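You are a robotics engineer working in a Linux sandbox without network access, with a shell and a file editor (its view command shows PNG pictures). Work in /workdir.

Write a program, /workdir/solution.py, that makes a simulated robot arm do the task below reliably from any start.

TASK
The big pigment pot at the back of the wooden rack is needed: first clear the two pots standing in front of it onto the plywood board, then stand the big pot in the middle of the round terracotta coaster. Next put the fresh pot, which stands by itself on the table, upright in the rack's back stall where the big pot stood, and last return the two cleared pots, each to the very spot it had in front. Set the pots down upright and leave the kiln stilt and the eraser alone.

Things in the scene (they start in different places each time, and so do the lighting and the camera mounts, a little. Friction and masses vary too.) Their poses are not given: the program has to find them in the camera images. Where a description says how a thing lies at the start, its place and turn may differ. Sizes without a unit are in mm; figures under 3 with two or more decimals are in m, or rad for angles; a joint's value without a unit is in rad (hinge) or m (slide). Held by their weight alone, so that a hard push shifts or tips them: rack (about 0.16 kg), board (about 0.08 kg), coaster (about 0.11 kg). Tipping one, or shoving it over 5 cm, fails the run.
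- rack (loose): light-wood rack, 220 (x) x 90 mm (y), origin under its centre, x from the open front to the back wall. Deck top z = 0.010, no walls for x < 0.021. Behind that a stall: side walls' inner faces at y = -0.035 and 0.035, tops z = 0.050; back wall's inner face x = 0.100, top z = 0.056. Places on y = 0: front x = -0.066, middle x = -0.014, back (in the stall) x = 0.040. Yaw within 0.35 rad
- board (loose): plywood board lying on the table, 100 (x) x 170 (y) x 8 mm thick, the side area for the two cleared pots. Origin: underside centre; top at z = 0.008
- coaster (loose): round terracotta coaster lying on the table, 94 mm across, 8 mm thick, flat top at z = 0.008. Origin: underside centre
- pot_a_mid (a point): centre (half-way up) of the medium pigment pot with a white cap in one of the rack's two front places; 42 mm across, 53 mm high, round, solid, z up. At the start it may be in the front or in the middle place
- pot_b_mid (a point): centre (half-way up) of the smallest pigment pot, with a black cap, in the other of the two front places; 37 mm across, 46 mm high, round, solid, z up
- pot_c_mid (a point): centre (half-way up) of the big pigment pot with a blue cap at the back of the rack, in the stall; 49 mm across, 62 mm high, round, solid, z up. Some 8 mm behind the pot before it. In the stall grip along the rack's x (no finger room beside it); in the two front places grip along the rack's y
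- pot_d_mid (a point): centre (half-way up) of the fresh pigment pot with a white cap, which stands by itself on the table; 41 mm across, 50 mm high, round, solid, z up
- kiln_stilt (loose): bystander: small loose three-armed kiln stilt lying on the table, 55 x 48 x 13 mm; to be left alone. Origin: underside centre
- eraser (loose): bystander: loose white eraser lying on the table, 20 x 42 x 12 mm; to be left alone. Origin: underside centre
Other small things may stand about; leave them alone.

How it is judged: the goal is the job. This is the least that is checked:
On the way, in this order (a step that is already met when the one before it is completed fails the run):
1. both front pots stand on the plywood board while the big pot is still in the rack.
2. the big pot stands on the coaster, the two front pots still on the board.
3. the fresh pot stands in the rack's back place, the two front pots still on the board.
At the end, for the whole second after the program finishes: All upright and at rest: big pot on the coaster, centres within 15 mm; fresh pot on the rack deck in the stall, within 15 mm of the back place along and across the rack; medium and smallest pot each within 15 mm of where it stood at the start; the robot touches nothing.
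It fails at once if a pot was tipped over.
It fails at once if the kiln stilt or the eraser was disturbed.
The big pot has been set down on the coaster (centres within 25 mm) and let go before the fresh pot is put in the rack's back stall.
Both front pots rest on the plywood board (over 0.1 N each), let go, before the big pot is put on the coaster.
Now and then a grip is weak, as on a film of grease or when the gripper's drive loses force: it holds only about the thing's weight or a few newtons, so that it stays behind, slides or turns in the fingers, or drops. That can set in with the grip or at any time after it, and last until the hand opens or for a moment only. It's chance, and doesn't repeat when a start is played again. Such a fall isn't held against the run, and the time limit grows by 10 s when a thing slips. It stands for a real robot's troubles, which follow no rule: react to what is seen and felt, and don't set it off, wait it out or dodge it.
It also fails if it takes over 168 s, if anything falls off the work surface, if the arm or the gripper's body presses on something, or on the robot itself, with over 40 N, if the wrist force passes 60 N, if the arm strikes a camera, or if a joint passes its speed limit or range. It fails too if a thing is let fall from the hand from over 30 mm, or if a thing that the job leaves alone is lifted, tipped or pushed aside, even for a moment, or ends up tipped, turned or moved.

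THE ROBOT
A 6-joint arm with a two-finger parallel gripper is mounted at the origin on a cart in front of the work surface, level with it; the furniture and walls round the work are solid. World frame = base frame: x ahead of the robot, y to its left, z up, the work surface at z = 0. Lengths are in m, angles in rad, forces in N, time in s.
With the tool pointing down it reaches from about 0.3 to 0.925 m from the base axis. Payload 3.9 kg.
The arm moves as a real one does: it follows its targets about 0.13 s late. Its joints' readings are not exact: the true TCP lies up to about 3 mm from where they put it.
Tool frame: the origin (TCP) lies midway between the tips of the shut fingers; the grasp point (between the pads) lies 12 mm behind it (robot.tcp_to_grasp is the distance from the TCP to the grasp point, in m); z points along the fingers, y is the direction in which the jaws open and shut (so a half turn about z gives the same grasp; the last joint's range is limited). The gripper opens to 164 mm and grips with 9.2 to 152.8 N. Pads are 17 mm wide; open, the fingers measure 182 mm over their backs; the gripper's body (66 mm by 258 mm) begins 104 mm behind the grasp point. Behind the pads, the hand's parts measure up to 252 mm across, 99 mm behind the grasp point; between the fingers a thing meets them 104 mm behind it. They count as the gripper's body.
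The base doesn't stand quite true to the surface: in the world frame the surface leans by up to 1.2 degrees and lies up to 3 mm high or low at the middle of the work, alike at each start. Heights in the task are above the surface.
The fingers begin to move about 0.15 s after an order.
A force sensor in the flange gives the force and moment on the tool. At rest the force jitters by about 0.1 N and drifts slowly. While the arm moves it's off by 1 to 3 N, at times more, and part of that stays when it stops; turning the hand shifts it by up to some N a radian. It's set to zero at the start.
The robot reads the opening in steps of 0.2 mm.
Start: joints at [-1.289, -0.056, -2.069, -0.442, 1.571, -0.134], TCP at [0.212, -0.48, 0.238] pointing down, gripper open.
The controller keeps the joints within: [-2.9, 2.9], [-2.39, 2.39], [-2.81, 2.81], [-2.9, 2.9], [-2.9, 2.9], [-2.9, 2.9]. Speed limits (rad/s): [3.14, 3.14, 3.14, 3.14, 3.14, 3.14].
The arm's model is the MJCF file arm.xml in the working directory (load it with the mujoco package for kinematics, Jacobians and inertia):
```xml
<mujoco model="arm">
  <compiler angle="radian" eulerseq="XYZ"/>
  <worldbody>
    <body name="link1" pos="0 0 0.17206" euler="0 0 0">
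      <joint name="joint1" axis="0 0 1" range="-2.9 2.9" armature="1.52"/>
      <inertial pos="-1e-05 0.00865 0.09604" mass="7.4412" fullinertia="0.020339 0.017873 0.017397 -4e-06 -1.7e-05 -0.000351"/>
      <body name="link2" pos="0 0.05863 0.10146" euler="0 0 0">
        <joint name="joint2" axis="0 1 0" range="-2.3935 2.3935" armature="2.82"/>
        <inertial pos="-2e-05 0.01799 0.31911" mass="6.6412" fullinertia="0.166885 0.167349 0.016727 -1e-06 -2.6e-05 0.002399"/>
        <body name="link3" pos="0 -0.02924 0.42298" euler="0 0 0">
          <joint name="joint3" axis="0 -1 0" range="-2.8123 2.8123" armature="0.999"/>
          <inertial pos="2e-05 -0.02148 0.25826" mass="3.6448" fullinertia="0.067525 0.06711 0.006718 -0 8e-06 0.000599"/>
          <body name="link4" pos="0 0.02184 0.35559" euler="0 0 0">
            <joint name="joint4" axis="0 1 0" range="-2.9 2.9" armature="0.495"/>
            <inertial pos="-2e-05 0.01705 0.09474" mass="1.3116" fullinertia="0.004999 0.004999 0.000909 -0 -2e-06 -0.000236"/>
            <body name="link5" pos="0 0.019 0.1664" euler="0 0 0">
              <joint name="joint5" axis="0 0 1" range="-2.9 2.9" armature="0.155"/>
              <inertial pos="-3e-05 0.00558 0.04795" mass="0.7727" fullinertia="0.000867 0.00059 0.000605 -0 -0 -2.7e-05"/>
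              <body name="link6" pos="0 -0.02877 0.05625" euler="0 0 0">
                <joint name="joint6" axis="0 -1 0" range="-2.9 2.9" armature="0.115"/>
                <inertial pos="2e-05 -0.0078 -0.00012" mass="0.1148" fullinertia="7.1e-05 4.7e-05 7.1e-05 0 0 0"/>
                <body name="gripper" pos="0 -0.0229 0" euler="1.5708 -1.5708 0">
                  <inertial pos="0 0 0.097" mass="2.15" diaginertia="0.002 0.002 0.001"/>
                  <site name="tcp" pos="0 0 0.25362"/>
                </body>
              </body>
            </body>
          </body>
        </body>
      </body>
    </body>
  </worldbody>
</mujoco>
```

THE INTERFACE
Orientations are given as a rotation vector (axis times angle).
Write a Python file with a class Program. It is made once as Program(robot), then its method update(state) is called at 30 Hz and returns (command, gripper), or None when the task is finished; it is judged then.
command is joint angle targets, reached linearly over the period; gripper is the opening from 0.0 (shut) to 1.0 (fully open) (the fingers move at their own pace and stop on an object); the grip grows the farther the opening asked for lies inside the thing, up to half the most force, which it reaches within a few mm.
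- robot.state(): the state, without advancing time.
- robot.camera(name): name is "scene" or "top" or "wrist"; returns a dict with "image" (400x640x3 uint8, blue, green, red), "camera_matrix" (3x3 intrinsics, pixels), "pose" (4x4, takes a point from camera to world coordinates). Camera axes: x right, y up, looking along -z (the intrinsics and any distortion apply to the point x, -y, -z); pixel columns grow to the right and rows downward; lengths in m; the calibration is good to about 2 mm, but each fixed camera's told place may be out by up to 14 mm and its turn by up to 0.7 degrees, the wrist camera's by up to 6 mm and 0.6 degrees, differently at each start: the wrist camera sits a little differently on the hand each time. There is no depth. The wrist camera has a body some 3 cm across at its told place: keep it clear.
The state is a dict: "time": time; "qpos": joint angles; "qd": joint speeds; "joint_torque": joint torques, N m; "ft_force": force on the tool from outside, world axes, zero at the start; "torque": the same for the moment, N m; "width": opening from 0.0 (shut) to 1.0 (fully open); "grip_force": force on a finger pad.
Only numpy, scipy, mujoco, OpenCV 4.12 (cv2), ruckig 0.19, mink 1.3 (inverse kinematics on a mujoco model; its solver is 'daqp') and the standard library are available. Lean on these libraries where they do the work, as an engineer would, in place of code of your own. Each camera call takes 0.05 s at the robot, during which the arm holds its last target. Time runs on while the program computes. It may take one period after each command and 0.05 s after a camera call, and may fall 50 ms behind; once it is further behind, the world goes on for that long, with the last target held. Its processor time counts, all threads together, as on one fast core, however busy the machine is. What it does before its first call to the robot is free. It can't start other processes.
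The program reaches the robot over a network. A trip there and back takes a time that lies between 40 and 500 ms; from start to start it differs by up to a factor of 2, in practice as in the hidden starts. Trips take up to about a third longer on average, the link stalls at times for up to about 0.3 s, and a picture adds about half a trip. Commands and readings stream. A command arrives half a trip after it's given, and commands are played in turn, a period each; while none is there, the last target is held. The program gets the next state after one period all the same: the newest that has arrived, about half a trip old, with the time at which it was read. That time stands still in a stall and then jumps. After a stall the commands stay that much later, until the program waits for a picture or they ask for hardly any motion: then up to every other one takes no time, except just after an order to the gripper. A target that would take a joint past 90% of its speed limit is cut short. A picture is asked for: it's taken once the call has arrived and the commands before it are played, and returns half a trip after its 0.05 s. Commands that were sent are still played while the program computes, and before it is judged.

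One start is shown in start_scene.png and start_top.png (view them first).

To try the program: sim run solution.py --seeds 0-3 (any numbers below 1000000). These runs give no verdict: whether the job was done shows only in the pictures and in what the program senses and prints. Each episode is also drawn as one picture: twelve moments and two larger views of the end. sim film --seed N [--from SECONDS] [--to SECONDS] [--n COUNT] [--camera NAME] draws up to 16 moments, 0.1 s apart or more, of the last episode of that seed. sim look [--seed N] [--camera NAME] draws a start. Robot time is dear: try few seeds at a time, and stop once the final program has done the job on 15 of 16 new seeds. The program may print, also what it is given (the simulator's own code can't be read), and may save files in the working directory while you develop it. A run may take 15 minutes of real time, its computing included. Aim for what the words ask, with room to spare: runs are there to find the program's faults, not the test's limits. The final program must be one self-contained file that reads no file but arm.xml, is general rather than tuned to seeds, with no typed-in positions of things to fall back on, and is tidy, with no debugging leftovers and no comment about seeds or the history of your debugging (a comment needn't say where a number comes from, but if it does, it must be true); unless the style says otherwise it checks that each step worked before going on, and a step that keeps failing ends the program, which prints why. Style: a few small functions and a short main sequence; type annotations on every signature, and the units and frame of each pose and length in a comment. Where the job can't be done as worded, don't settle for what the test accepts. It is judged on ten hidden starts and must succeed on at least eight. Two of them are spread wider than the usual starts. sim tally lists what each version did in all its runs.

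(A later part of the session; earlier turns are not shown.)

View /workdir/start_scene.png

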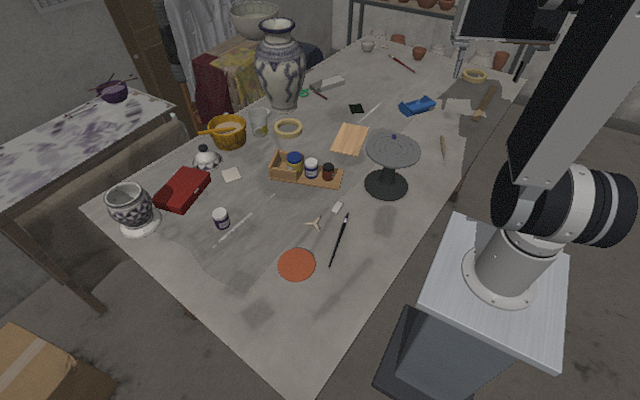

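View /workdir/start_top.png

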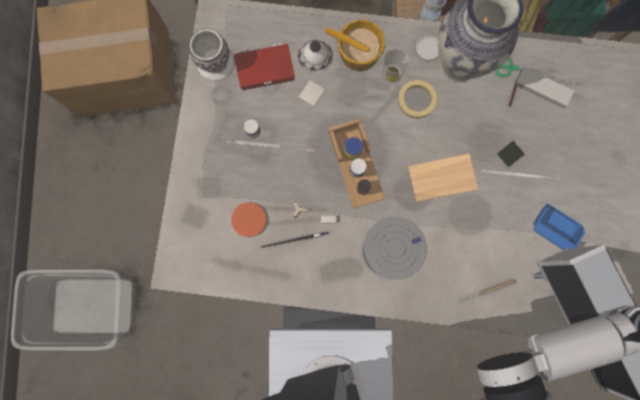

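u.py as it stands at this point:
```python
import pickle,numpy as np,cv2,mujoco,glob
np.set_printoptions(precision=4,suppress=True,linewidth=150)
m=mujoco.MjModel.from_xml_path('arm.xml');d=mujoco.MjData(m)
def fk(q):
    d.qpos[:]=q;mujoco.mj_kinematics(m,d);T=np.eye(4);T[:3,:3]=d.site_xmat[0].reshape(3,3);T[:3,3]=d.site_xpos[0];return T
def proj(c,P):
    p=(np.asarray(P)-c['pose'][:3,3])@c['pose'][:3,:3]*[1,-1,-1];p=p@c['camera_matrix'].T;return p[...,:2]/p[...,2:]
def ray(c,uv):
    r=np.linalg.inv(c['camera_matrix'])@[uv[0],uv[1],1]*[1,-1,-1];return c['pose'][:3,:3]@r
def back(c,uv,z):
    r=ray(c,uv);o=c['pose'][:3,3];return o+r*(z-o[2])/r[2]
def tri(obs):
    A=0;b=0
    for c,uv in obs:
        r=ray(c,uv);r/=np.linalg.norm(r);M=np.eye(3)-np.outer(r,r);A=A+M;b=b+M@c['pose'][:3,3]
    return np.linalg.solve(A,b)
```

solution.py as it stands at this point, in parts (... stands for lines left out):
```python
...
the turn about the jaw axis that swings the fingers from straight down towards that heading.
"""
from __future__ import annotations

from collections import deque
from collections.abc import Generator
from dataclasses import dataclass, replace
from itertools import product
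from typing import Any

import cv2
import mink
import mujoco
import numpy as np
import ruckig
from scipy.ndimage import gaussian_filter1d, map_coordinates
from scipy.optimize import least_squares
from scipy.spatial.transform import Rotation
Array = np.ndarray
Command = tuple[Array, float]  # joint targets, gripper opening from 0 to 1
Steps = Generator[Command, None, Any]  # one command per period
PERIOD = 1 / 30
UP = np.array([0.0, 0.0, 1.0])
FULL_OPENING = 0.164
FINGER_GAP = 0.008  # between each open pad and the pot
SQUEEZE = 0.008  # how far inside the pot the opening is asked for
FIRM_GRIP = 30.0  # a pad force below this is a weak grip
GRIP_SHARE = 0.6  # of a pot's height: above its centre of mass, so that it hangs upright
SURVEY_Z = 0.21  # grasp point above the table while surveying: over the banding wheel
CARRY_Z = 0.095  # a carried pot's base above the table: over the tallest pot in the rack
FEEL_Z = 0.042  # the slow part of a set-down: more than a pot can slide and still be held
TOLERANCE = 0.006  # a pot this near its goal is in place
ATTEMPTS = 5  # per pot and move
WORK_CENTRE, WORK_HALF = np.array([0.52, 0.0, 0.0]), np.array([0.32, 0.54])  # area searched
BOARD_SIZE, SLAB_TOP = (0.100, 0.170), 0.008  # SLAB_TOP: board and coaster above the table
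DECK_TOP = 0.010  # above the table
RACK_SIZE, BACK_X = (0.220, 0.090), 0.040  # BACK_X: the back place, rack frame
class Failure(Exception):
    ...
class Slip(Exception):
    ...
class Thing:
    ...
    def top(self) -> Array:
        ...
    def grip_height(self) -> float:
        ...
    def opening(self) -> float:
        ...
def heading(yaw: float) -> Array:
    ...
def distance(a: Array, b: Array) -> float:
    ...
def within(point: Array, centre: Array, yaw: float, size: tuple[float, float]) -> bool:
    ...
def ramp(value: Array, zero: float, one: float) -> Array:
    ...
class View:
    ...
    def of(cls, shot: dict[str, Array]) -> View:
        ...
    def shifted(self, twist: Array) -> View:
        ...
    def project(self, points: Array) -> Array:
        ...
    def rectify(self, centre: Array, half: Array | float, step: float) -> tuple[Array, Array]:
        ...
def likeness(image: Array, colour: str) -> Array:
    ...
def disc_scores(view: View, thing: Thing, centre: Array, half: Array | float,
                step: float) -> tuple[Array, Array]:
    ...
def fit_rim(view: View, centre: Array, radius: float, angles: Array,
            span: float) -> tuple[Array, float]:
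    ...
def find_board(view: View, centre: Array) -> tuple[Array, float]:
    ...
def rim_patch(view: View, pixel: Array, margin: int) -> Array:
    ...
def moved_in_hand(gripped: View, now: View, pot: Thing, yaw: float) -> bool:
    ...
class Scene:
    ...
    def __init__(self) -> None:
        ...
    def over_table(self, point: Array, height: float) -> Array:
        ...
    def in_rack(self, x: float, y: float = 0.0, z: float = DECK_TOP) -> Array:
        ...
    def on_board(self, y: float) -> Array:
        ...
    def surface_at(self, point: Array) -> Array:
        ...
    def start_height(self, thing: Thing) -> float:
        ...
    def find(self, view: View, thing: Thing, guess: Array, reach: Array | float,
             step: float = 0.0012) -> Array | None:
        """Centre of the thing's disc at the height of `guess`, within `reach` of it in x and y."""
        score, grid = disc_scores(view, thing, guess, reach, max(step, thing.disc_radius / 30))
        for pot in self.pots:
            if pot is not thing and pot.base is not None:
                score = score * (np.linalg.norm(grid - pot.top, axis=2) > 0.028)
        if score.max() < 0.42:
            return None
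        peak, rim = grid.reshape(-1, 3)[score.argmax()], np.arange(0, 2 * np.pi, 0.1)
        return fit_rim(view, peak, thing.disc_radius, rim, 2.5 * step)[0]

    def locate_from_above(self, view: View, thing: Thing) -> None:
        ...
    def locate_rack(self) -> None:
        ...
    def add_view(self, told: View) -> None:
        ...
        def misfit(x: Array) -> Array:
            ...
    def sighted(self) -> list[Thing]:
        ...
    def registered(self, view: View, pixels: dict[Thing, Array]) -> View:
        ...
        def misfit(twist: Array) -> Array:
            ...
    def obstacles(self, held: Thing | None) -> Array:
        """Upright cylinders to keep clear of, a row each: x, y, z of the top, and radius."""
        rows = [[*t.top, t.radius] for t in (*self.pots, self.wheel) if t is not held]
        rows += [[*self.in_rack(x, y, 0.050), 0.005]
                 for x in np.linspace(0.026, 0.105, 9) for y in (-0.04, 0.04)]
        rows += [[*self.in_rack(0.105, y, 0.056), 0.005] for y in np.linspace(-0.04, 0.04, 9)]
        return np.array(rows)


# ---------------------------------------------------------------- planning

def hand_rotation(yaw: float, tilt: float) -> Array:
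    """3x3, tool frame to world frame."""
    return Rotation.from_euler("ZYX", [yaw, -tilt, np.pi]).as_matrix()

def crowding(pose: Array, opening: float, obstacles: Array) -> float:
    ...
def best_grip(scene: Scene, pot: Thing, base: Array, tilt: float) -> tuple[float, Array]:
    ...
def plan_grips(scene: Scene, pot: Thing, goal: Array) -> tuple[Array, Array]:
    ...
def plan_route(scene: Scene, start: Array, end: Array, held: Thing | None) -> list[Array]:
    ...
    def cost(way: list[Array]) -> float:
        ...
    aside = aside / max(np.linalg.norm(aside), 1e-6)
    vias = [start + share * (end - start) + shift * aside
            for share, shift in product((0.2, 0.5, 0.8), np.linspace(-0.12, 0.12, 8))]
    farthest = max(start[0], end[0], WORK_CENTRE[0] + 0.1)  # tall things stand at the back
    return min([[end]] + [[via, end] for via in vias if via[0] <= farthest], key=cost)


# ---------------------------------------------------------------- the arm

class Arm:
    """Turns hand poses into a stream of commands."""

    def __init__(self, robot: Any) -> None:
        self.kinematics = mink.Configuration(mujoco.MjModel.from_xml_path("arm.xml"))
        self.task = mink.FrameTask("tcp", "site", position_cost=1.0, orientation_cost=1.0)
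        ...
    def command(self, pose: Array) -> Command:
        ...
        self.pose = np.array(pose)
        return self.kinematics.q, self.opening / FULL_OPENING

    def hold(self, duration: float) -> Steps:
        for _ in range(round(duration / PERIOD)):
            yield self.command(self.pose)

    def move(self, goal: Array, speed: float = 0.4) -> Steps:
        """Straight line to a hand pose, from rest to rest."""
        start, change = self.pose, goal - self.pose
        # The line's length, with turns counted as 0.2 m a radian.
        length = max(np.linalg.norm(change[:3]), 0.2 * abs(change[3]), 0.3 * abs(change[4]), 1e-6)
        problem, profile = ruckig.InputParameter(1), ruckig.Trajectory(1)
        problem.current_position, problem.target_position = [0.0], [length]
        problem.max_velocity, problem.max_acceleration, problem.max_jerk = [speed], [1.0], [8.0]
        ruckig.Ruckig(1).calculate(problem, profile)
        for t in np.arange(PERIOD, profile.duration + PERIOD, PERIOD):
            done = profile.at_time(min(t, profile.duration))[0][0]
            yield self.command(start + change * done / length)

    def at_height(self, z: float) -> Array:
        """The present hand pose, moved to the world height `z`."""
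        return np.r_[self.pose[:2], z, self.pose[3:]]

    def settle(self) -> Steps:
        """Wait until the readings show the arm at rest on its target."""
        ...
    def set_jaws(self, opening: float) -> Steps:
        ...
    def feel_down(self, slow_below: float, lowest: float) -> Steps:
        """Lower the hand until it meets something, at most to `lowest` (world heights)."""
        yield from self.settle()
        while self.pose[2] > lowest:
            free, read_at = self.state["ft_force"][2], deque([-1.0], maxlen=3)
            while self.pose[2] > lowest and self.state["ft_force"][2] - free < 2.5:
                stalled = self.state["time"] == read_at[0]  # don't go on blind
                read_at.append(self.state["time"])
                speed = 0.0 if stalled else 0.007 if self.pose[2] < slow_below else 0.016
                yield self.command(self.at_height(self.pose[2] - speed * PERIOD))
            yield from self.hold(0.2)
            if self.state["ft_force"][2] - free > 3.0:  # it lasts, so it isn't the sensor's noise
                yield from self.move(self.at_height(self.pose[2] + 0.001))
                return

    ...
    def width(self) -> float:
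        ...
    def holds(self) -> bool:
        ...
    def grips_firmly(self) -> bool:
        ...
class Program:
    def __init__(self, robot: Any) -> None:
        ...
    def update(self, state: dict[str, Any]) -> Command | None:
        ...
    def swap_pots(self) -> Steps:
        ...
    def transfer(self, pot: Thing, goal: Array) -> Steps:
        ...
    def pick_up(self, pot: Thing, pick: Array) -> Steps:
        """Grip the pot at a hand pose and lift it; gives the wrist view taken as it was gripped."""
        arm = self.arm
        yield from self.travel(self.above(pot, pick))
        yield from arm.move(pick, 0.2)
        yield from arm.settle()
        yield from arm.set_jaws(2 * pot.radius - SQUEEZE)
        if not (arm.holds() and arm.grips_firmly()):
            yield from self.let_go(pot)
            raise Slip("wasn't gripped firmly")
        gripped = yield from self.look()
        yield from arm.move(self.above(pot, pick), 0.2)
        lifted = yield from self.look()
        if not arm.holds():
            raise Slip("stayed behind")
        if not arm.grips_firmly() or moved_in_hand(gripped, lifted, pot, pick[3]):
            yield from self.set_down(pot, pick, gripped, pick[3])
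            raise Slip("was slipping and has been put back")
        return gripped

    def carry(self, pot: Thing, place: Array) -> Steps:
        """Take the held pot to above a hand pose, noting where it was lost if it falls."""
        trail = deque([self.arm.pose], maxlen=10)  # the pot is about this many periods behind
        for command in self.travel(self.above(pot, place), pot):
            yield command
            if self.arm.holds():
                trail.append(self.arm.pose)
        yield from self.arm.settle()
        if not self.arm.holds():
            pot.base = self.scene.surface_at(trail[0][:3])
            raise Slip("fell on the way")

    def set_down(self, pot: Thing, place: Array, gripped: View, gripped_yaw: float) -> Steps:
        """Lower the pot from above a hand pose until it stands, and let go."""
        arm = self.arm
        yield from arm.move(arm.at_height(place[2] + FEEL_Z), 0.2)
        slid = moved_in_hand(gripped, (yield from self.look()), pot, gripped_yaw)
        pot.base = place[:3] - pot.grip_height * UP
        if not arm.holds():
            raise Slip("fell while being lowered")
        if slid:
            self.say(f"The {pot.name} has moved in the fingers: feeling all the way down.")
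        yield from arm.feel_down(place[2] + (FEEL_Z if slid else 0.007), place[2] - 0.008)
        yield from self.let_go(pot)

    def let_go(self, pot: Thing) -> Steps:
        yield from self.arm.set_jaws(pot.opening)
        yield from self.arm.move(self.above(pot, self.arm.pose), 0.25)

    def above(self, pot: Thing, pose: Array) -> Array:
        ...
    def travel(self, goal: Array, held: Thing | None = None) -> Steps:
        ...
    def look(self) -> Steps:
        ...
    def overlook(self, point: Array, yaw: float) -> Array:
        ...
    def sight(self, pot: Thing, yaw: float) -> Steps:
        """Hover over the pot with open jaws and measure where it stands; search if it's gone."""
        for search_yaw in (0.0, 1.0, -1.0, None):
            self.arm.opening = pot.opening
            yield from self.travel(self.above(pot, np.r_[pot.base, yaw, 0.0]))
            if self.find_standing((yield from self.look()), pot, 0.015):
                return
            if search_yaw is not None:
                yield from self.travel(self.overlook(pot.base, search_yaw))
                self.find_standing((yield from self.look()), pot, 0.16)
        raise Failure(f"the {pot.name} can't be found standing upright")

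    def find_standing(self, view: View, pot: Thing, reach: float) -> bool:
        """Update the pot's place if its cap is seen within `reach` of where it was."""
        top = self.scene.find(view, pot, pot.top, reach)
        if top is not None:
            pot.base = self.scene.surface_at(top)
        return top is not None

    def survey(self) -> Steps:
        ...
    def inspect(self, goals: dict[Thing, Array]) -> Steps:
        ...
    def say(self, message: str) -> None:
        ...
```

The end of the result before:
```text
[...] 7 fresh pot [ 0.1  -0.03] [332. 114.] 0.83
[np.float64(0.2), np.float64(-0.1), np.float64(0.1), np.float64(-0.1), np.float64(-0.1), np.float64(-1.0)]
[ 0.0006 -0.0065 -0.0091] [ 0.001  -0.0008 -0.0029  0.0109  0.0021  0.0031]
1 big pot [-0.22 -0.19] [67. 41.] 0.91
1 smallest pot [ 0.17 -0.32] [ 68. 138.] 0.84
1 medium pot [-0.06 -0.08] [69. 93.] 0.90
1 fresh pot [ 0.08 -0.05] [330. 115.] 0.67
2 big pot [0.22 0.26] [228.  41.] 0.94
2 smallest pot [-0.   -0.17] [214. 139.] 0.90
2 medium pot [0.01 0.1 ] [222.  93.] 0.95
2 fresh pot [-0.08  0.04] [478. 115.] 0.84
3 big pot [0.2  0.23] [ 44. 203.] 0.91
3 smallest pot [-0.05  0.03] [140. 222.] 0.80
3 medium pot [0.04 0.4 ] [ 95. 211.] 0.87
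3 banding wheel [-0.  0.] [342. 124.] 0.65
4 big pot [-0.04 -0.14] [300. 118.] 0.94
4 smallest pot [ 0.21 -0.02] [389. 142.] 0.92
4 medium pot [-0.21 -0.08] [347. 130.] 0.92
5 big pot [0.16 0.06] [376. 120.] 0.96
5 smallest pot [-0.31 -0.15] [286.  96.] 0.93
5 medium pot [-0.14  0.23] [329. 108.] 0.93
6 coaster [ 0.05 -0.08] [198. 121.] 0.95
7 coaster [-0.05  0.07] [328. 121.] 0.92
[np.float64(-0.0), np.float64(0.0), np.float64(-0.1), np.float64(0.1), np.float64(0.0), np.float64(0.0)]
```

```bash
cd /workdir; python - <<'E'
s=open('solution.py').read()
s=s.replace("0.007 if self.pose[2] < slow_below else 0.016","0.006 if self.pose[2] < slow_below else 0.018")
s=s.replace("(FEEL_Z if slid else 0.007)","(FEEL_Z if slid else 0.008)")
s=s.replace('''        if not (arm.holds() and arm.grips_firmly()):
            yield from self.let_go(pot)
            raise Slip("wasn't gripped firmly")
        gripped = yield from self.look()
''','''        gripped = yield from self.look()
        yield from arm.hold(PERIOD)  # for fresh readings
        if not (arm.holds() and arm.grips_firmly()):
            yield from self.let_go(pot)
            raise Slip("wasn't gripped firmly")
''')
open('solution.py','w').write(s)
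E
cat > inject.py <<'E'

_P2 = Program
class Program(_P2):
    n = 0
    def carry(s, pot, place):
        s.n += 1
        rng = np.random.default_rng()
        drop = s.n % 2 == 1
        at = int(30 * (0.15 + rng.uniform(0.1, 0.9) * distance(s.arm.pose, place) / 0.25))
        for i, (q, g) in enumerate(super().carry(pot, place)):
            if drop and i == at: s.say(f'INJECT {pot.name} at {np.round(s.arm.pose, 3)}')
            yield q, ((2 * pot.radius + 0.001) / FULL_OPENING if drop and at <= i < at + 8 else g)
    def find_standing(s, view, pot, reach):
        b = pot.base; r = super().find_standing(view, pot, reach)
        if reach > .1 or not r: s.say(f'find {reach} {r} {np.round(b,3)} {np.round(pot.base,3)}')
        return r
E
cat solution.py tail.py inject.py > devi.py; time sim run devi.py --seeds 11-14
```

```text
seed 11: ran (39.09 s, 1.96 s of it while the program computed)
  peaks (forces smoothed over 0.04 s; joint_speed as a share of its limit): {'wrist_N': 5.24, 'joint_speed': 0.8}
  printed:
      21.9 s  INJECT smallest pot at [ 0.52  -0.289  0.124 -0.519  0.   ]
      23.2 s  The smallest pot fell on the way.
      24.1 s  find 0.015 False [ 0.522 -0.307  0.001] [ 0.522 -0.307  0.001]
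      26.2 s  find 0.16 False [ 0.522 -0.307  0.001] [ 0.522 -0.307  0.001]
      28.3 s  find 0.015 False [ 0.522 -0.307  0.001] [ 0.522 -0.307  0.001]
      30.9 s  find 0.16 False [ 0.522 -0.307  0.001] [ 0.522 -0.307  0.001]
      33.5 s  find 0.015 False [ 0.522 -0.307  0.001] [ 0.522 -0.307  0.001]
      35.6 s  find 0.16 False [ 0.522 -0.307  0.001] [ 0.522 -0.307  0.001]
      37.6 s  find 0.015 False [ 0.522 -0.307  0.001] [ 0.522 -0.307  0.001]
      37.6 s  Stopped: the smallest pot can't be found standing upright.
    table [-0.0005 -0.0064 -0.006 ] mount [0.0008 0.0017 0.0032 0.0059 0.008  0.002 ] wheel [ 0.356  -0.1529  0.1482] n 23
    data/r_1799219856772.pkl
seed 12: ran (36.45 s, 1.54 s of it while the program computed)
  peaks (forces smoothed over 0.04 s; joint_speed as a share of its limit): {'wrist_N': 3.79, 'joint_speed': 0.72}
  printed:
      19.6 s  INJECT medium pot at [0.494 0.222 0.125 0.223 0.   ]
      20.7 s  The medium pot fell on the way.
      21.7 s  find 0.015 False [ 0.472  0.285 -0.002] [ 0.472  0.285 -0.002]
      23.8 s  find 0.16 True [ 0.472  0.285 -0.002] [ 0.346  0.363 -0.001]
      25.8 s  find 0.015 False [ 0.346  0.363 -0.001] [ 0.346  0.363 -0.001]
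      27.7 s  find 0.16 False [ 0.346  0.363 -0.001] [ 0.346  0.363 -0.001]
      29.7 s  find 0.015 False [ 0.346  0.363 -0.001] [ 0.346  0.363 -0.001]
      32.4 s  find 0.16 False [ 0.346  0.363 -0.001] [ 0.346  0.363 -0.001]
      35.0 s  find 0.015 False [ 0.346  0.363 -0.001] [ 0.346  0.363 -0.001]
      35.0 s  Stopped: the medium pot can't be found standing upright.
    table [ 0.0005 -0.0109 -0.0104] mount [ 0.0005 -0.0021 -0.003   0.0026 -0.0068  0.0003] wheel [ 0.3574 -0.1522  0.1509] n 28
    data/r_1799219852677.pkl
seed 13: ran (39.05 s, 1.76 s of it while the program computed)
  peaks (forces smoothed over 0.04 s; joint_speed as a share of its limit): {'wrist_N': 5.45, 'joint_speed': 0.69}
  printed:
      20.2 s  INJECT smallest pot at [ 0.529  0.029  0.123 -0.043  0.   ]
      22.4 s  The smallest pot fell on the way.
      24.1 s  find 0.015 False [0.499 0.089 0.   ] [0.499 0.089 0.   ]
      26.2 s  find 0.16 False [0.499 0.089 0.   ] [0.499 0.089 0.   ]
      28.4 s  find 0.015 False [0.499 0.089 0.   ] [0.499 0.089 0.   ]
      30.3 s  find 0.16 False [0.499 0.089 0.   ] [0.499 0.089 0.   ]
      32.2 s  find 0.015 False [0.499 0.089 0.   ] [0.499 0.089 0.   ]
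      34.8 s  find 0.16 False [0.499 0.089 0.   ] [0.499 0.089 0.   ]
      37.5 s  find 0.015 False [0.499 0.089 0.   ] [0.499 0.089 0.   ]
      37.5 s  Stopped: the smallest pot can't be found standing upright.
    table [ 0.0002  0.0028 -0.0005] mount [-0.0011 -0.0014 -0.0012  0.0002  0.0046  0.0011] wheel [ 0.3566 -0.1531  0.1468] n 28
    data/r_1799219856525.pkl
seed 14: stopped at 27.24 s: the force at the wrist passed 60 N (27.24 s, 1.75 s of it while the program computed)
  peaks (forces smoothed over 0.04 s; joint_speed as a share of its limit): {'wrist_N': 152.05, 'joint_speed': 0.74}
  printed:
      20.3 s  INJECT smallest pot at [ 0.542 -0.095  0.123  0.207  0.   ]
      22.0 s  The smallest pot fell on the way.
      23.2 s  find 0.015 False [ 0.545 -0.203  0.001] [ 0.545 -0.203  0.001]
      25.6 s  find 0.16 True [ 0.545 -0.203  0.001] [ 0.401 -0.188  0.002]
seed 11 drawn, picture: /workdir/pics/film_13_11.png
seed 12 drawn, picture: /workdir/pics/film_13_12.png
seed 13 drawn, picture: /workdir/pics/film_13_13.png
seed 14 drawn, picture: /workdir/pics/film_13_14.png
4 run

real	1m10.995s
user	0m0.024s
sys	0m0.040s
```

```bash
cd /workdir; python -c "
from u import *
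o=[]
for f in ('56772','52677','56525'):
  sh=pickle.load(open(glob.glob('data/r_*'+f+'.pkl')[0],'rb'))['shots']
  o.append(np.hstack([sh[k][2]['image'][:260] for k in (11,12,14)]))
cv2.imwrite('m.png',np.vstack(o))
"; sim film --seed 13 --from 20.3 --to 21.8 --n 16 --camera scene;  sim film --seed 12 --from 19.7 --to 21.2 --n 16 --camera scene
```

View /workdir/m.png

View /workdir/pics/film_13_14.png

```text
picture: /workdir/pics/part_0_13.png
picture: /workdir/pics/part_1_12.png
```

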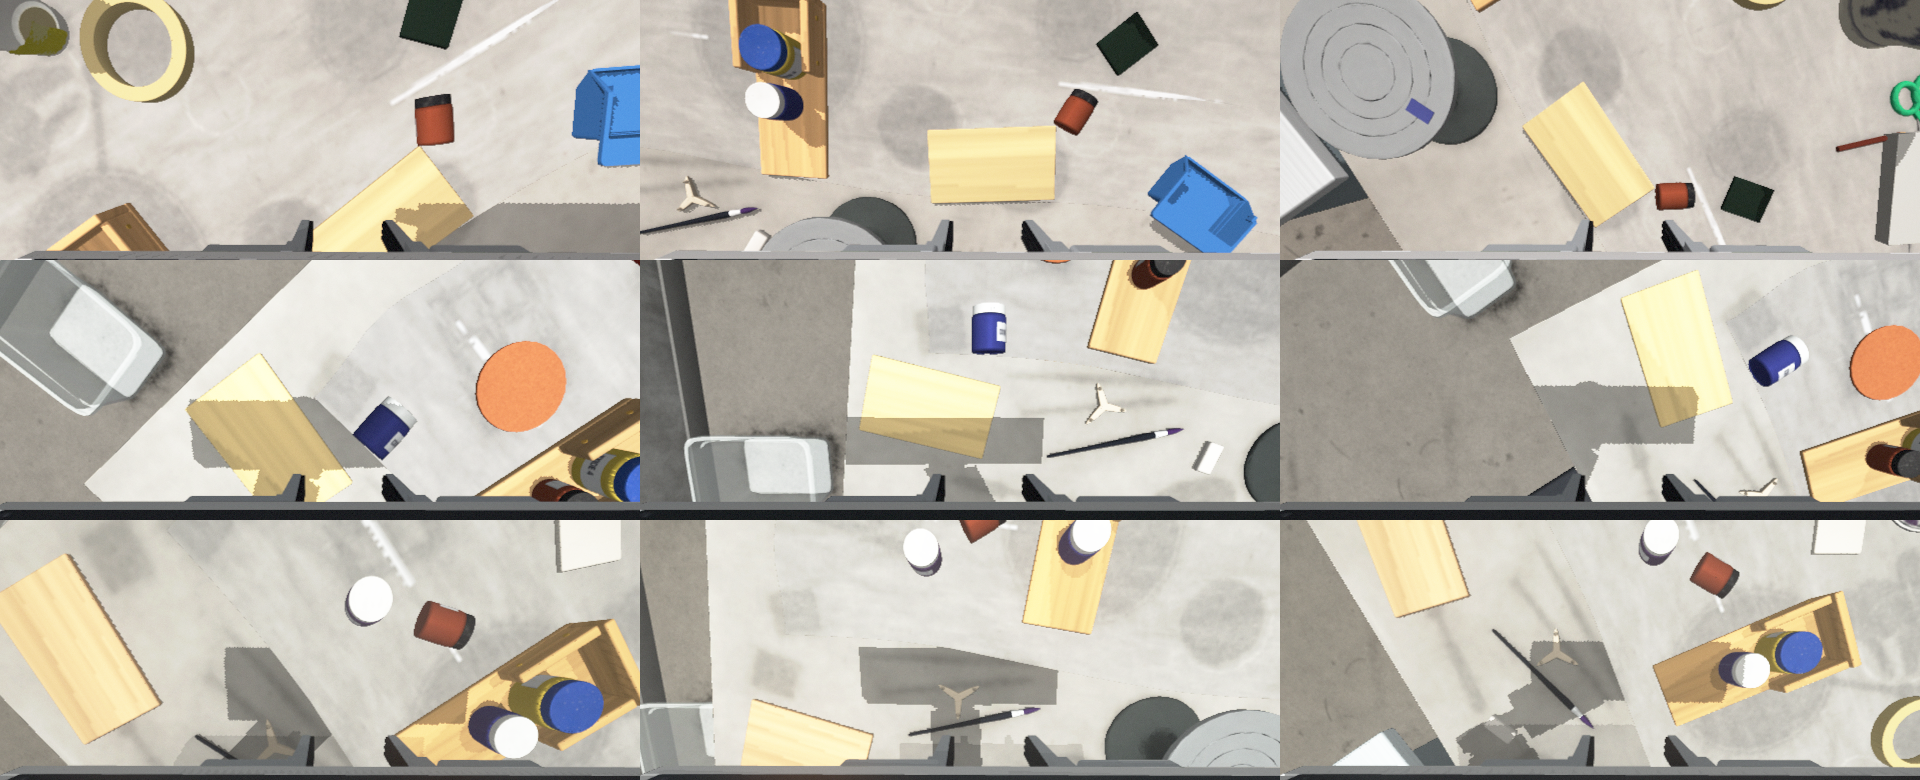

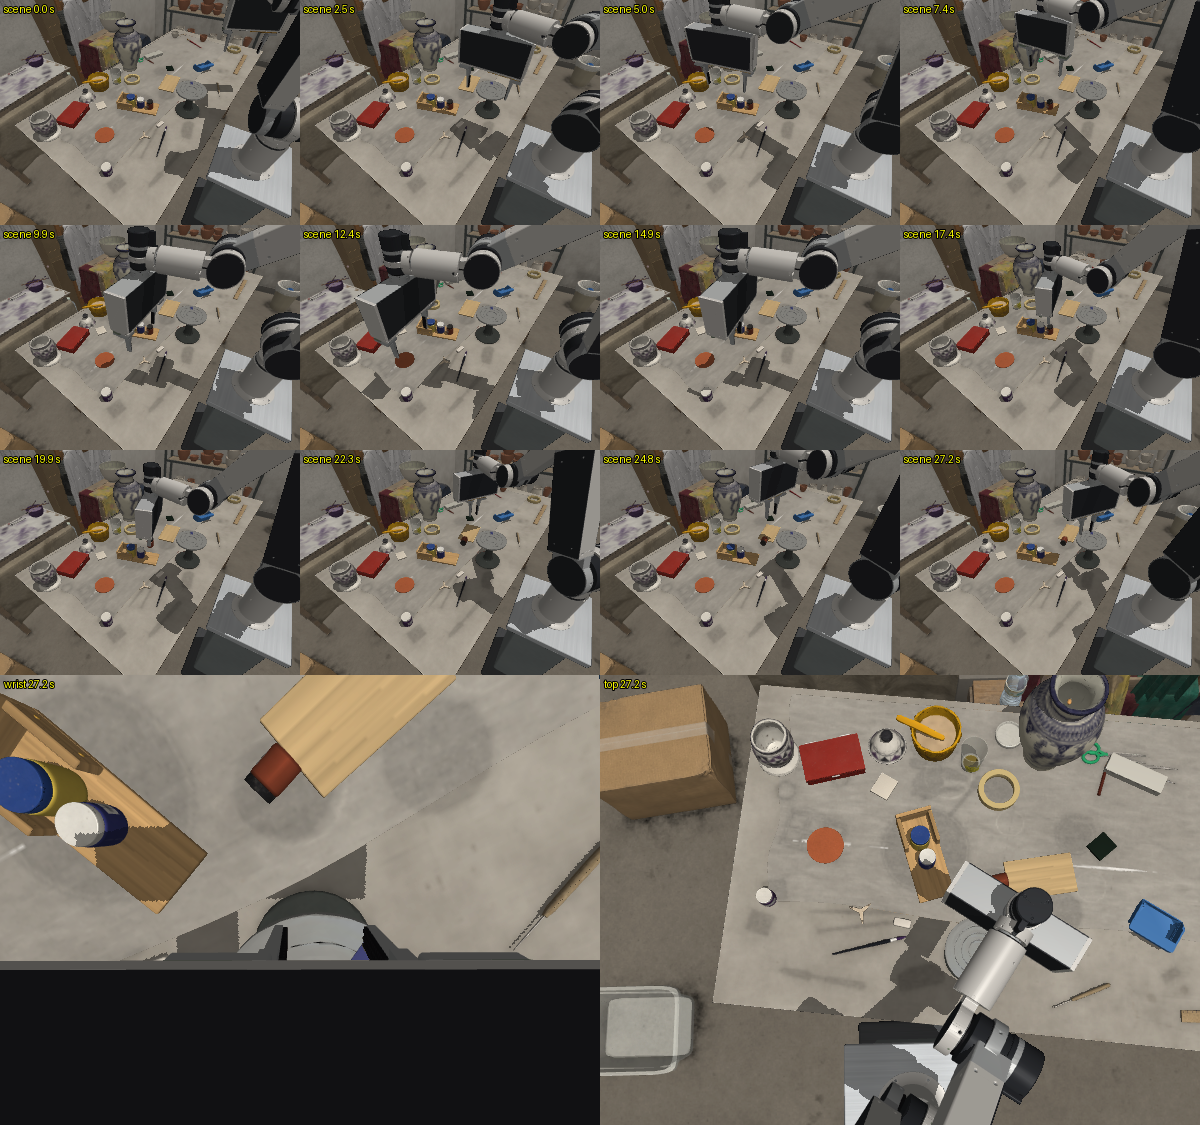

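View /workdir/pics/part_1_12.png

```bash
cd /workdir; cat > drop.py <<'E'
import mujoco,numpy as np
rng=np.random.default_rng(0)
for solref in ('0.02 1','0.005 1'):
  m=mujoco.MjModel.from_xml_string(f'<mujoco><option timestep="0.002" cone="elliptic" impratio="10"/><default><geom solref="{solref}" friction="0.7 0.005 0.0002" condim="6"/></default><worldbody><geom type="plane" size="1 1 1"/><body><freejoint/><geom type="cylinder" size="0.0185 0.023" mass="0.07"/></body></worldbody></mujoco>');d=mujoco.MjData(m)
  for spin in (.3,1.5):
   for h in (.015,.03,.045,.095):
    o=[]
    for v in (0,.08,.15,.25):
        n=0
        for k in range(30):
            mujoco.mj_resetData(m,d);d.qpos[2]=.023+h;a=rng.normal(0,.01,2);d.qpos[4:6]=a;d.qvel[0]=v;d.qvel[3:5]=rng.normal(0,spin,2);mujoco.mj_step(m,d,600);n+=d.xmat[1][8]<.8
        o.append(n/30)
    print(solref,spin,h,np.round(o,2))
E
python drop.py
```

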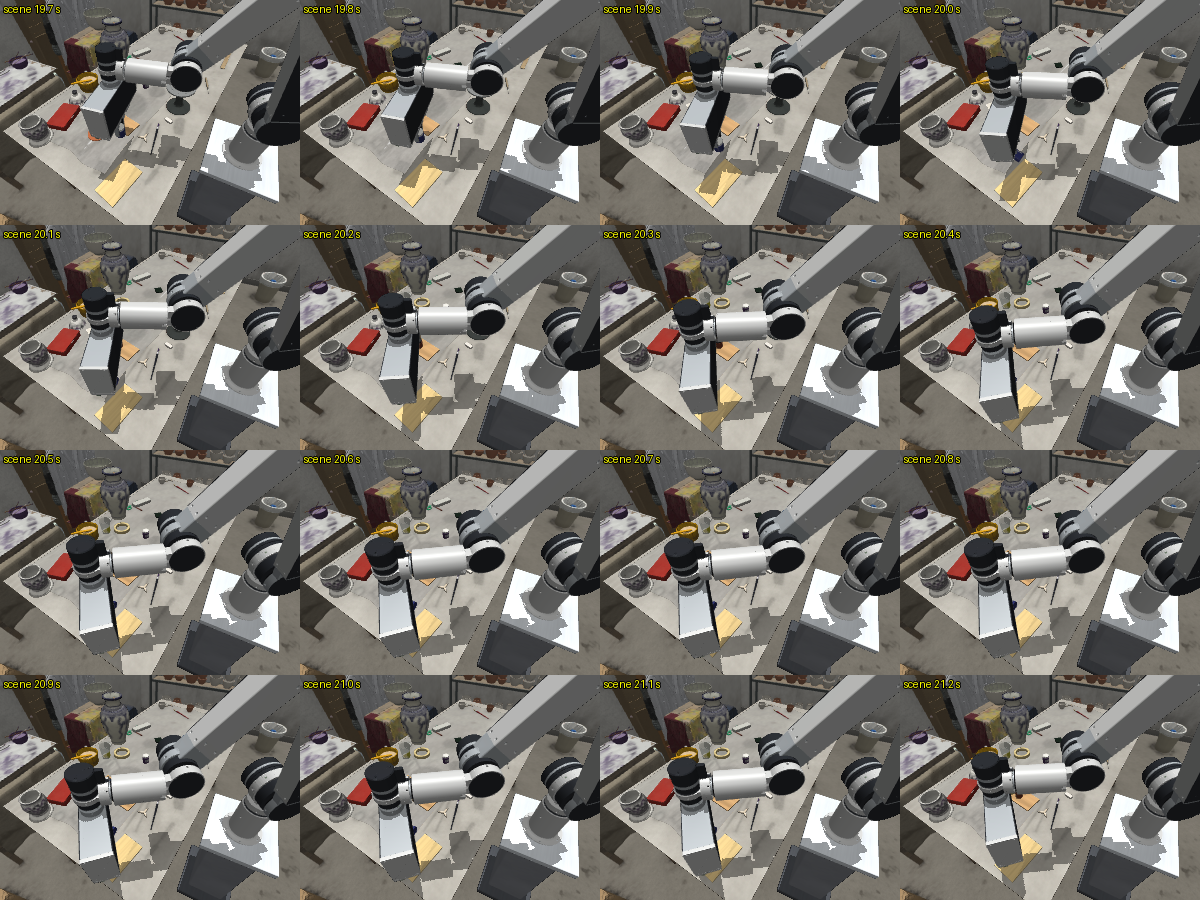

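```text
0.02 1 0.3 0.015 [0. 0. 0. 0.]
0.02 1 0.3 0.03 [0. 0. 0. 0.]
0.02 1 0.3 0.045 [0. 0. 0. 0.]
0.02 1 0.3 0.095 [0. 0. 0. 0.]
0.02 1 1.5 0.015 [0. 0. 0. 0.]
0.02 1 1.5 0.03 [0.   0.   0.03 0.  ]
0.02 1 1.5 0.045 [0.   0.   0.03 0.  ]
0.02 1 1.5 0.095 [0.   0.   0.   0.03]
0.005 1 0.3 0.015 [0.   0.   0.   0.03]
0.005 1 0.3 0.03 [0. 0. 0. 0.]
0.005 1 0.3 0.045 [0.   0.   0.   0.13]
0.005 1 0.3 0.095 [0.17 0.03 0.07 0.23]
0.005 1 1.5 0.015 [0.   0.   0.   0.17]
0.005 1 1.5 0.03 [0.   0.   0.37 0.4 ]
0.005 1 1.5 0.045 [0.   0.2  0.33 0.6 ]
0.005 1 1.5 0.095 [0.37 0.6  0.77 0.73]
```

```bash
cd /workdir; python - <<'E'
s=open('solution.py').read()
def rep(a,b):
    global s
    assert s.count(a)==1,(a,s.count(a))
    s=s.replace(a,b)
def between(a,b,new):
    global s
    i=s.index(a);j=s.index(b,i) if b else len(s)
    s=s[:i]+new+s[j:]
rep("CARRY_Z = 0.095  # a carried pot's base above the table: over the tallest pot in the rack\n",
"HOVER_Z = 0.125  # grasp point above the table with the hand empty: over the pots\nCARRY_Z = 0.05  # least for a carried pot's base above the table: the hand clears the wheel\n")
between("        score, grid = disc_scores(view, thing, guess","        peak, rim",'''        score, grid = disc_scores(view, thing, guess, reach, max(step, thing.disc_radius / 30))
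        taken = [(pot, 0.028) for pot in self.pots if pot is not thing and pot.base is not None]
        if lost:  # a wide search meets more look-alikes, and the hand can't go by the wheel
            taken.append((self.wheel, self.wheel.radius + 0.05))
        for other, radius in taken:
            score = score * (np.linalg.norm(grid[..., :2] - other.base[:2], axis=2) > radius)
        if score.max() < (0.6 if lost else 0.42):
            return None
''')
rep("step: float = 0.0012) -> Array | None:","step: float = 0.0012, lost: bool = False) -> Array | None:")
rep('''        return np.array(rows)
''','''        return np.array(rows)

    def carrying(self, pot: Thing, pose: Array) -> Array:
        """The hand pose moved to the lowest height at which the held pot clears what is near."""
        low, obstacles = self.over_table(pose, CARRY_Z)[2], self.obstacles(pot)
        gaps = np.linalg.norm(obstacles[:, :2] - pose[:2], axis=1) - obstacles[:, 3] - pot.radius
        rise = (obstacles[:, 2] + 0.018 - low) * ramp(gaps, 0.042, 0.012)
        return np.r_[pose[:2], low + max(0.0, rise.max()) + pot.grip_height, pose[3:]]
''')
between("    def move(self","    def at_height",'''    def move(self, goal: Array, speed: float = 0.4) -> Steps:
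        for pose in line(self.pose, goal, speed):
            yield self.command(pose)

''')
rep('''# ---------------------------------------------------------------- the arm
''','''def line(start: Array, end: Array, speed: float) -> Array:
    """Hand poses, one a period, on the straight line between two, from rest to rest."""
    change = end - start
    length = max(np.linalg.norm(change[:3]), 0.2 * abs(change[3]), 0.3 * abs(change[4]), 1e-6)
    problem, profile = ruckig.InputParameter(1), ruckig.Trajectory(1)
    problem.current_position, problem.target_position = [0.0], [length]
    problem.max_velocity, problem.max_acceleration, problem.max_jerk = [speed], [1.0], [8.0]
    ruckig.Ruckig(1).calculate(problem, profile)
    times = np.minimum(np.arange(PERIOD, profile.duration + PERIOD, PERIOD), profile.duration)
    return start + np.outer([profile.at_time(t)[0][0] / length for t in times], change)


# ---------------------------------------------------------------- the arm
''')
rep('''        yield from self.travel(self.above(pot, pick))
''','''        yield from self.travel(self.hover(pick))
''')
rep("arm.move(self.above(pot, pick), 0.2)","arm.move(self.scene.carrying(pot, pick), 0.2)")
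between("    def carry(","    def set_down",'''    def carry(self, pot: Thing, place: Array) -> Steps:
        """Take the held pot to above a hand pose, low and gently, noting where if it falls."""
        arm, scene = self.arm, self.scene
        corners = [arm.pose, *plan_route(scene, arm.pose, np.r_[place[:2], arm.pose[2], place[3:]],
                                         pot)]
        poses = np.array([scene.carrying(pot, pose) for start, end in pairwise(corners)
                          for pose in line(start, end, 0.16)])
        poses[:, 2] = gaussian_filter1d(poses[:, 2], 2.5, mode="nearest")
        trail = deque([arm.pose], maxlen=10)  # a loss is read about this many periods late
        for pose in poses:
            yield arm.command(pose)
            if arm.holds():
                trail.append(pose)
        yield from arm.settle()
        if not arm.holds():
            pot.base = scene.surface_at(trail[0][:3])
            raise Slip("fell on the way")

''')
rep("import product","import pairwise, product")
between("        yield from self.arm.move(self.above(pot, self.arm.pose)","    def look",'''        yield from self.arm.move(self.hover(self.arm.pose), 0.25)

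    def hover(self, pose: Array) -> Array:
        """The hand pose moved to the height at which the empty hand travels."""
        return np.r_[self.scene.over_table(pose, HOVER_Z), pose[3:]]

    def travel(self, goal: Array) -> Steps:
        """Take the empty hand to a pose, crossing the table at the height of the higher end."""
        arm = self.arm
        if goal[2] - arm.pose[2] > 0.015:
            yield from arm.move(arm.at_height(goal[2]))
        end = np.r_[goal[:2], arm.pose[2], goal[3:]] if arm.pose[2] - goal[2] > 0.015 else goal
        for pose in (*plan_route(self.scene, arm.pose, end, None), goal):
            yield from arm.move(pose)

''')
rep("self.above(pot, np.r_[pot.base, yaw, 0.0])","self.hover(np.r_[pot.base, yaw, 0.0])")
rep("self.scene.find(view, pot, pot.top, reach)","self.scene.find(view, pot, pot.top, reach, lost=reach > 0.05)")
open('solution.py','w').write(s)
t=open('inject.py').read().replace("/ 0.25))","/ 0.16))").replace("(2 * pot.radius + 0.001)","(w + 0.001)").replace("        s.n += 1\n","        s.n += 1; w = s.arm.width\n").replace("at + 8","at + 12")
open('inject.py','w').write(t)
E
cat solution.py tail.py inject.py > devi.py; time sim run devi.py --seeds 11-14
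```

```text
seed 11: ran (111.84 s, 1.22 s of it while the program computed)
  peaks (forces smoothed over 0.04 s; joint_speed as a share of its limit): {'wrist_N': 16.95, 'joint_speed': 0.8}
  printed:
      20.8 s  INJECT smallest pot at [ 0.507 -0.161  0.078 -0.292  0.   ]
      28.6 s  The smallest pot stands 0.6 mm from its goal.
      41.9 s  The medium pot stands 0.7 mm from its goal.
      48.2 s  INJECT big pot at [0.542 0.045 0.087 1.261 0.   ]
      50.9 s  The big pot fell on the way.
      64.7 s  The big pot stands 0.7 mm from its goal.
      70.3 s  INJECT fresh pot at [0.559 0.103 0.079 0.879 0.   ]
      78.1 s  The fresh pot stands 1.4 mm from its goal.
      92.0 s  The medium pot stands 1.7 mm from its goal.
      98.7 s  INJECT smallest pot at [ 0.508 -0.171  0.078 -0.309  0.   ]
     106.3 s  The smallest pot stands 1.2 mm from its goal.
     110.2 s  Done: all four pots were seen standing in their places.
    table [-0.0005 -0.0061 -0.006 ] mount [0.0008 0.0018 0.0031 0.0057 0.008  0.002 ] wheel [ 0.356  -0.153   0.1475] n 23
    data/r_1799220292180.pkl
seed 12: ran (98.4 s, 1.48 s of it while the program computed)
  peaks (forces smoothed over 0.04 s; joint_speed as a share of its limit): {'wrist_N': 18.56, 'joint_speed': 0.72}
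  printed:
      19.2 s  INJECT medium pot at [ 0.527  0.13   0.083 -0.064  0.   ]
      26.4 s  The medium pot stands 0.6 mm from its goal.
      40.0 s  The smallest pot stands 1.1 mm from its goal.
      45.2 s  INJECT big pot at [0.648 0.085 0.103 1.191 0.   ]
      52.6 s  The big pot stands 0.5 mm from its goal.
      66.2 s  The fresh pot stands 1.6 mm from its goal.
      73.0 s  INJECT smallest pot at [ 0.572  0.108  0.078 -0.096  0.   ]
      80.4 s  The smallest pot stands 1.8 mm from its goal.
      94.0 s  The medium pot stands 1.8 mm from its goal.
      96.9 s  Done: all four pots were seen standing in their places.
    table [ 0.0005 -0.0109 -0.0104] mount [ 0.0006 -0.0021 -0.003   0.0025 -0.0066  0.0003] wheel [ 0.3574 -0.1522  0.1509] n 28
    data/r_1799220259499.pkl
seed 13: ran (67.78 s, 1.94 s of it while the program computed)
  peaks (forces smoothed over 0.04 s; joint_speed as a share of its limit): {'wrist_N': 23.03, 'joint_speed': 0.69}
  printed:
      20.4 s  INJECT smallest pot at [0.515 0.057 0.078 0.025 0.   ]
      29.0 s  The smallest pot stands 1.0 mm from its goal.
      43.5 s  The medium pot stands 1.4 mm from its goal.
      50.3 s  INJECT big pot at [ 0.628 -0.241  0.087  0.19   0.   ]
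      51.8 s  The big pot fell on the way.
      53.2 s  find 0.015 False [ 0.619 -0.304  0.   ] [ 0.619 -0.304  0.   ]
      55.2 s  find 0.16 False [ 0.619 -0.304  0.   ] [ 0.619 -0.304  0.   ]
      57.2 s  find 0.015 False [ 0.619 -0.304  0.   ] [ 0.619 -0.304  0.   ]
      59.8 s  find 0.16 False [ 0.619 -0.304  0.   ] [ 0.619 -0.304  0.   ]
      62.3 s  find 0.015 False [ 0.619 -0.304  0.   ] [ 0.619 -0.304  0.   ]
      64.2 s  find 0.16 False [ 0.619 -0.304  0.   ] [ 0.619 -0.304  0.   ]
      66.3 s  find 0.015 False [ 0.619 -0.304  0.   ] [ 0.619 -0.304  0.   ]
      66.3 s  Stopped: the big pot can't be found standing upright.
    table [0.0003 0.0011 0.0009] mount [-0.001  -0.0016 -0.0015  0.0009  0.0049  0.0012] wheel [ 0.3566 -0.1531  0.147 ] n 28
    data/r_1799220167107.pkl
seed 14: ran (99.47 s, 1.23 s of it while the program computed)
  peaks (forces smoothed over 0.04 s; joint_speed as a share of its limit): {'wrist_N': 15.76, 'joint_speed': 0.73}
  printed:
      21.1 s  INJECT smallest pot at [ 0.548 -0.331  0.079 -0.477  0.   ]
      27.7 s  The smallest pot stands 1.4 mm from its goal.
      40.9 s  The medium pot stands 1.2 mm from its goal.
      46.7 s  INJECT big pot at [ 0.641  0.062  0.096 -0.621  0.   ]
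      53.8 s  The big pot stands 1.4 mm from its goal.
      67.7 s  The fresh pot stands 0.9 mm from its goal.
      73.7 s  INJECT medium pot at [ 0.579 -0.111  0.084  0.1    0.   ]
      81.0 s  The medium pot stands 1.2 mm from its goal.
      94.6 s  The smallest pot stands 1.3 mm from its goal.
      98.0 s  Done: all four pots were seen standing in their places.
    table [ 0.0001 -0.0075 -0.0059] mount [-0.      0.0018 -0.0001 -0.0003 -0.0031 -0.0002] wheel [ 0.3566 -0.1531  0.1493] n 23
    data/r_1799220261152.pkl
seed 11 drawn, picture: /workdir/pics/film_17_11.png
seed 12 drawn, picture: /workdir/pics/film_17_12.png
seed 13 drawn, picture: /workdir/pics/film_17_13.png
seed 14 drawn, picture: /workdir/pics/film_17_14.png
4 run

real	5m30.523s
user	0m0.083s
sys	0m0.033s
```

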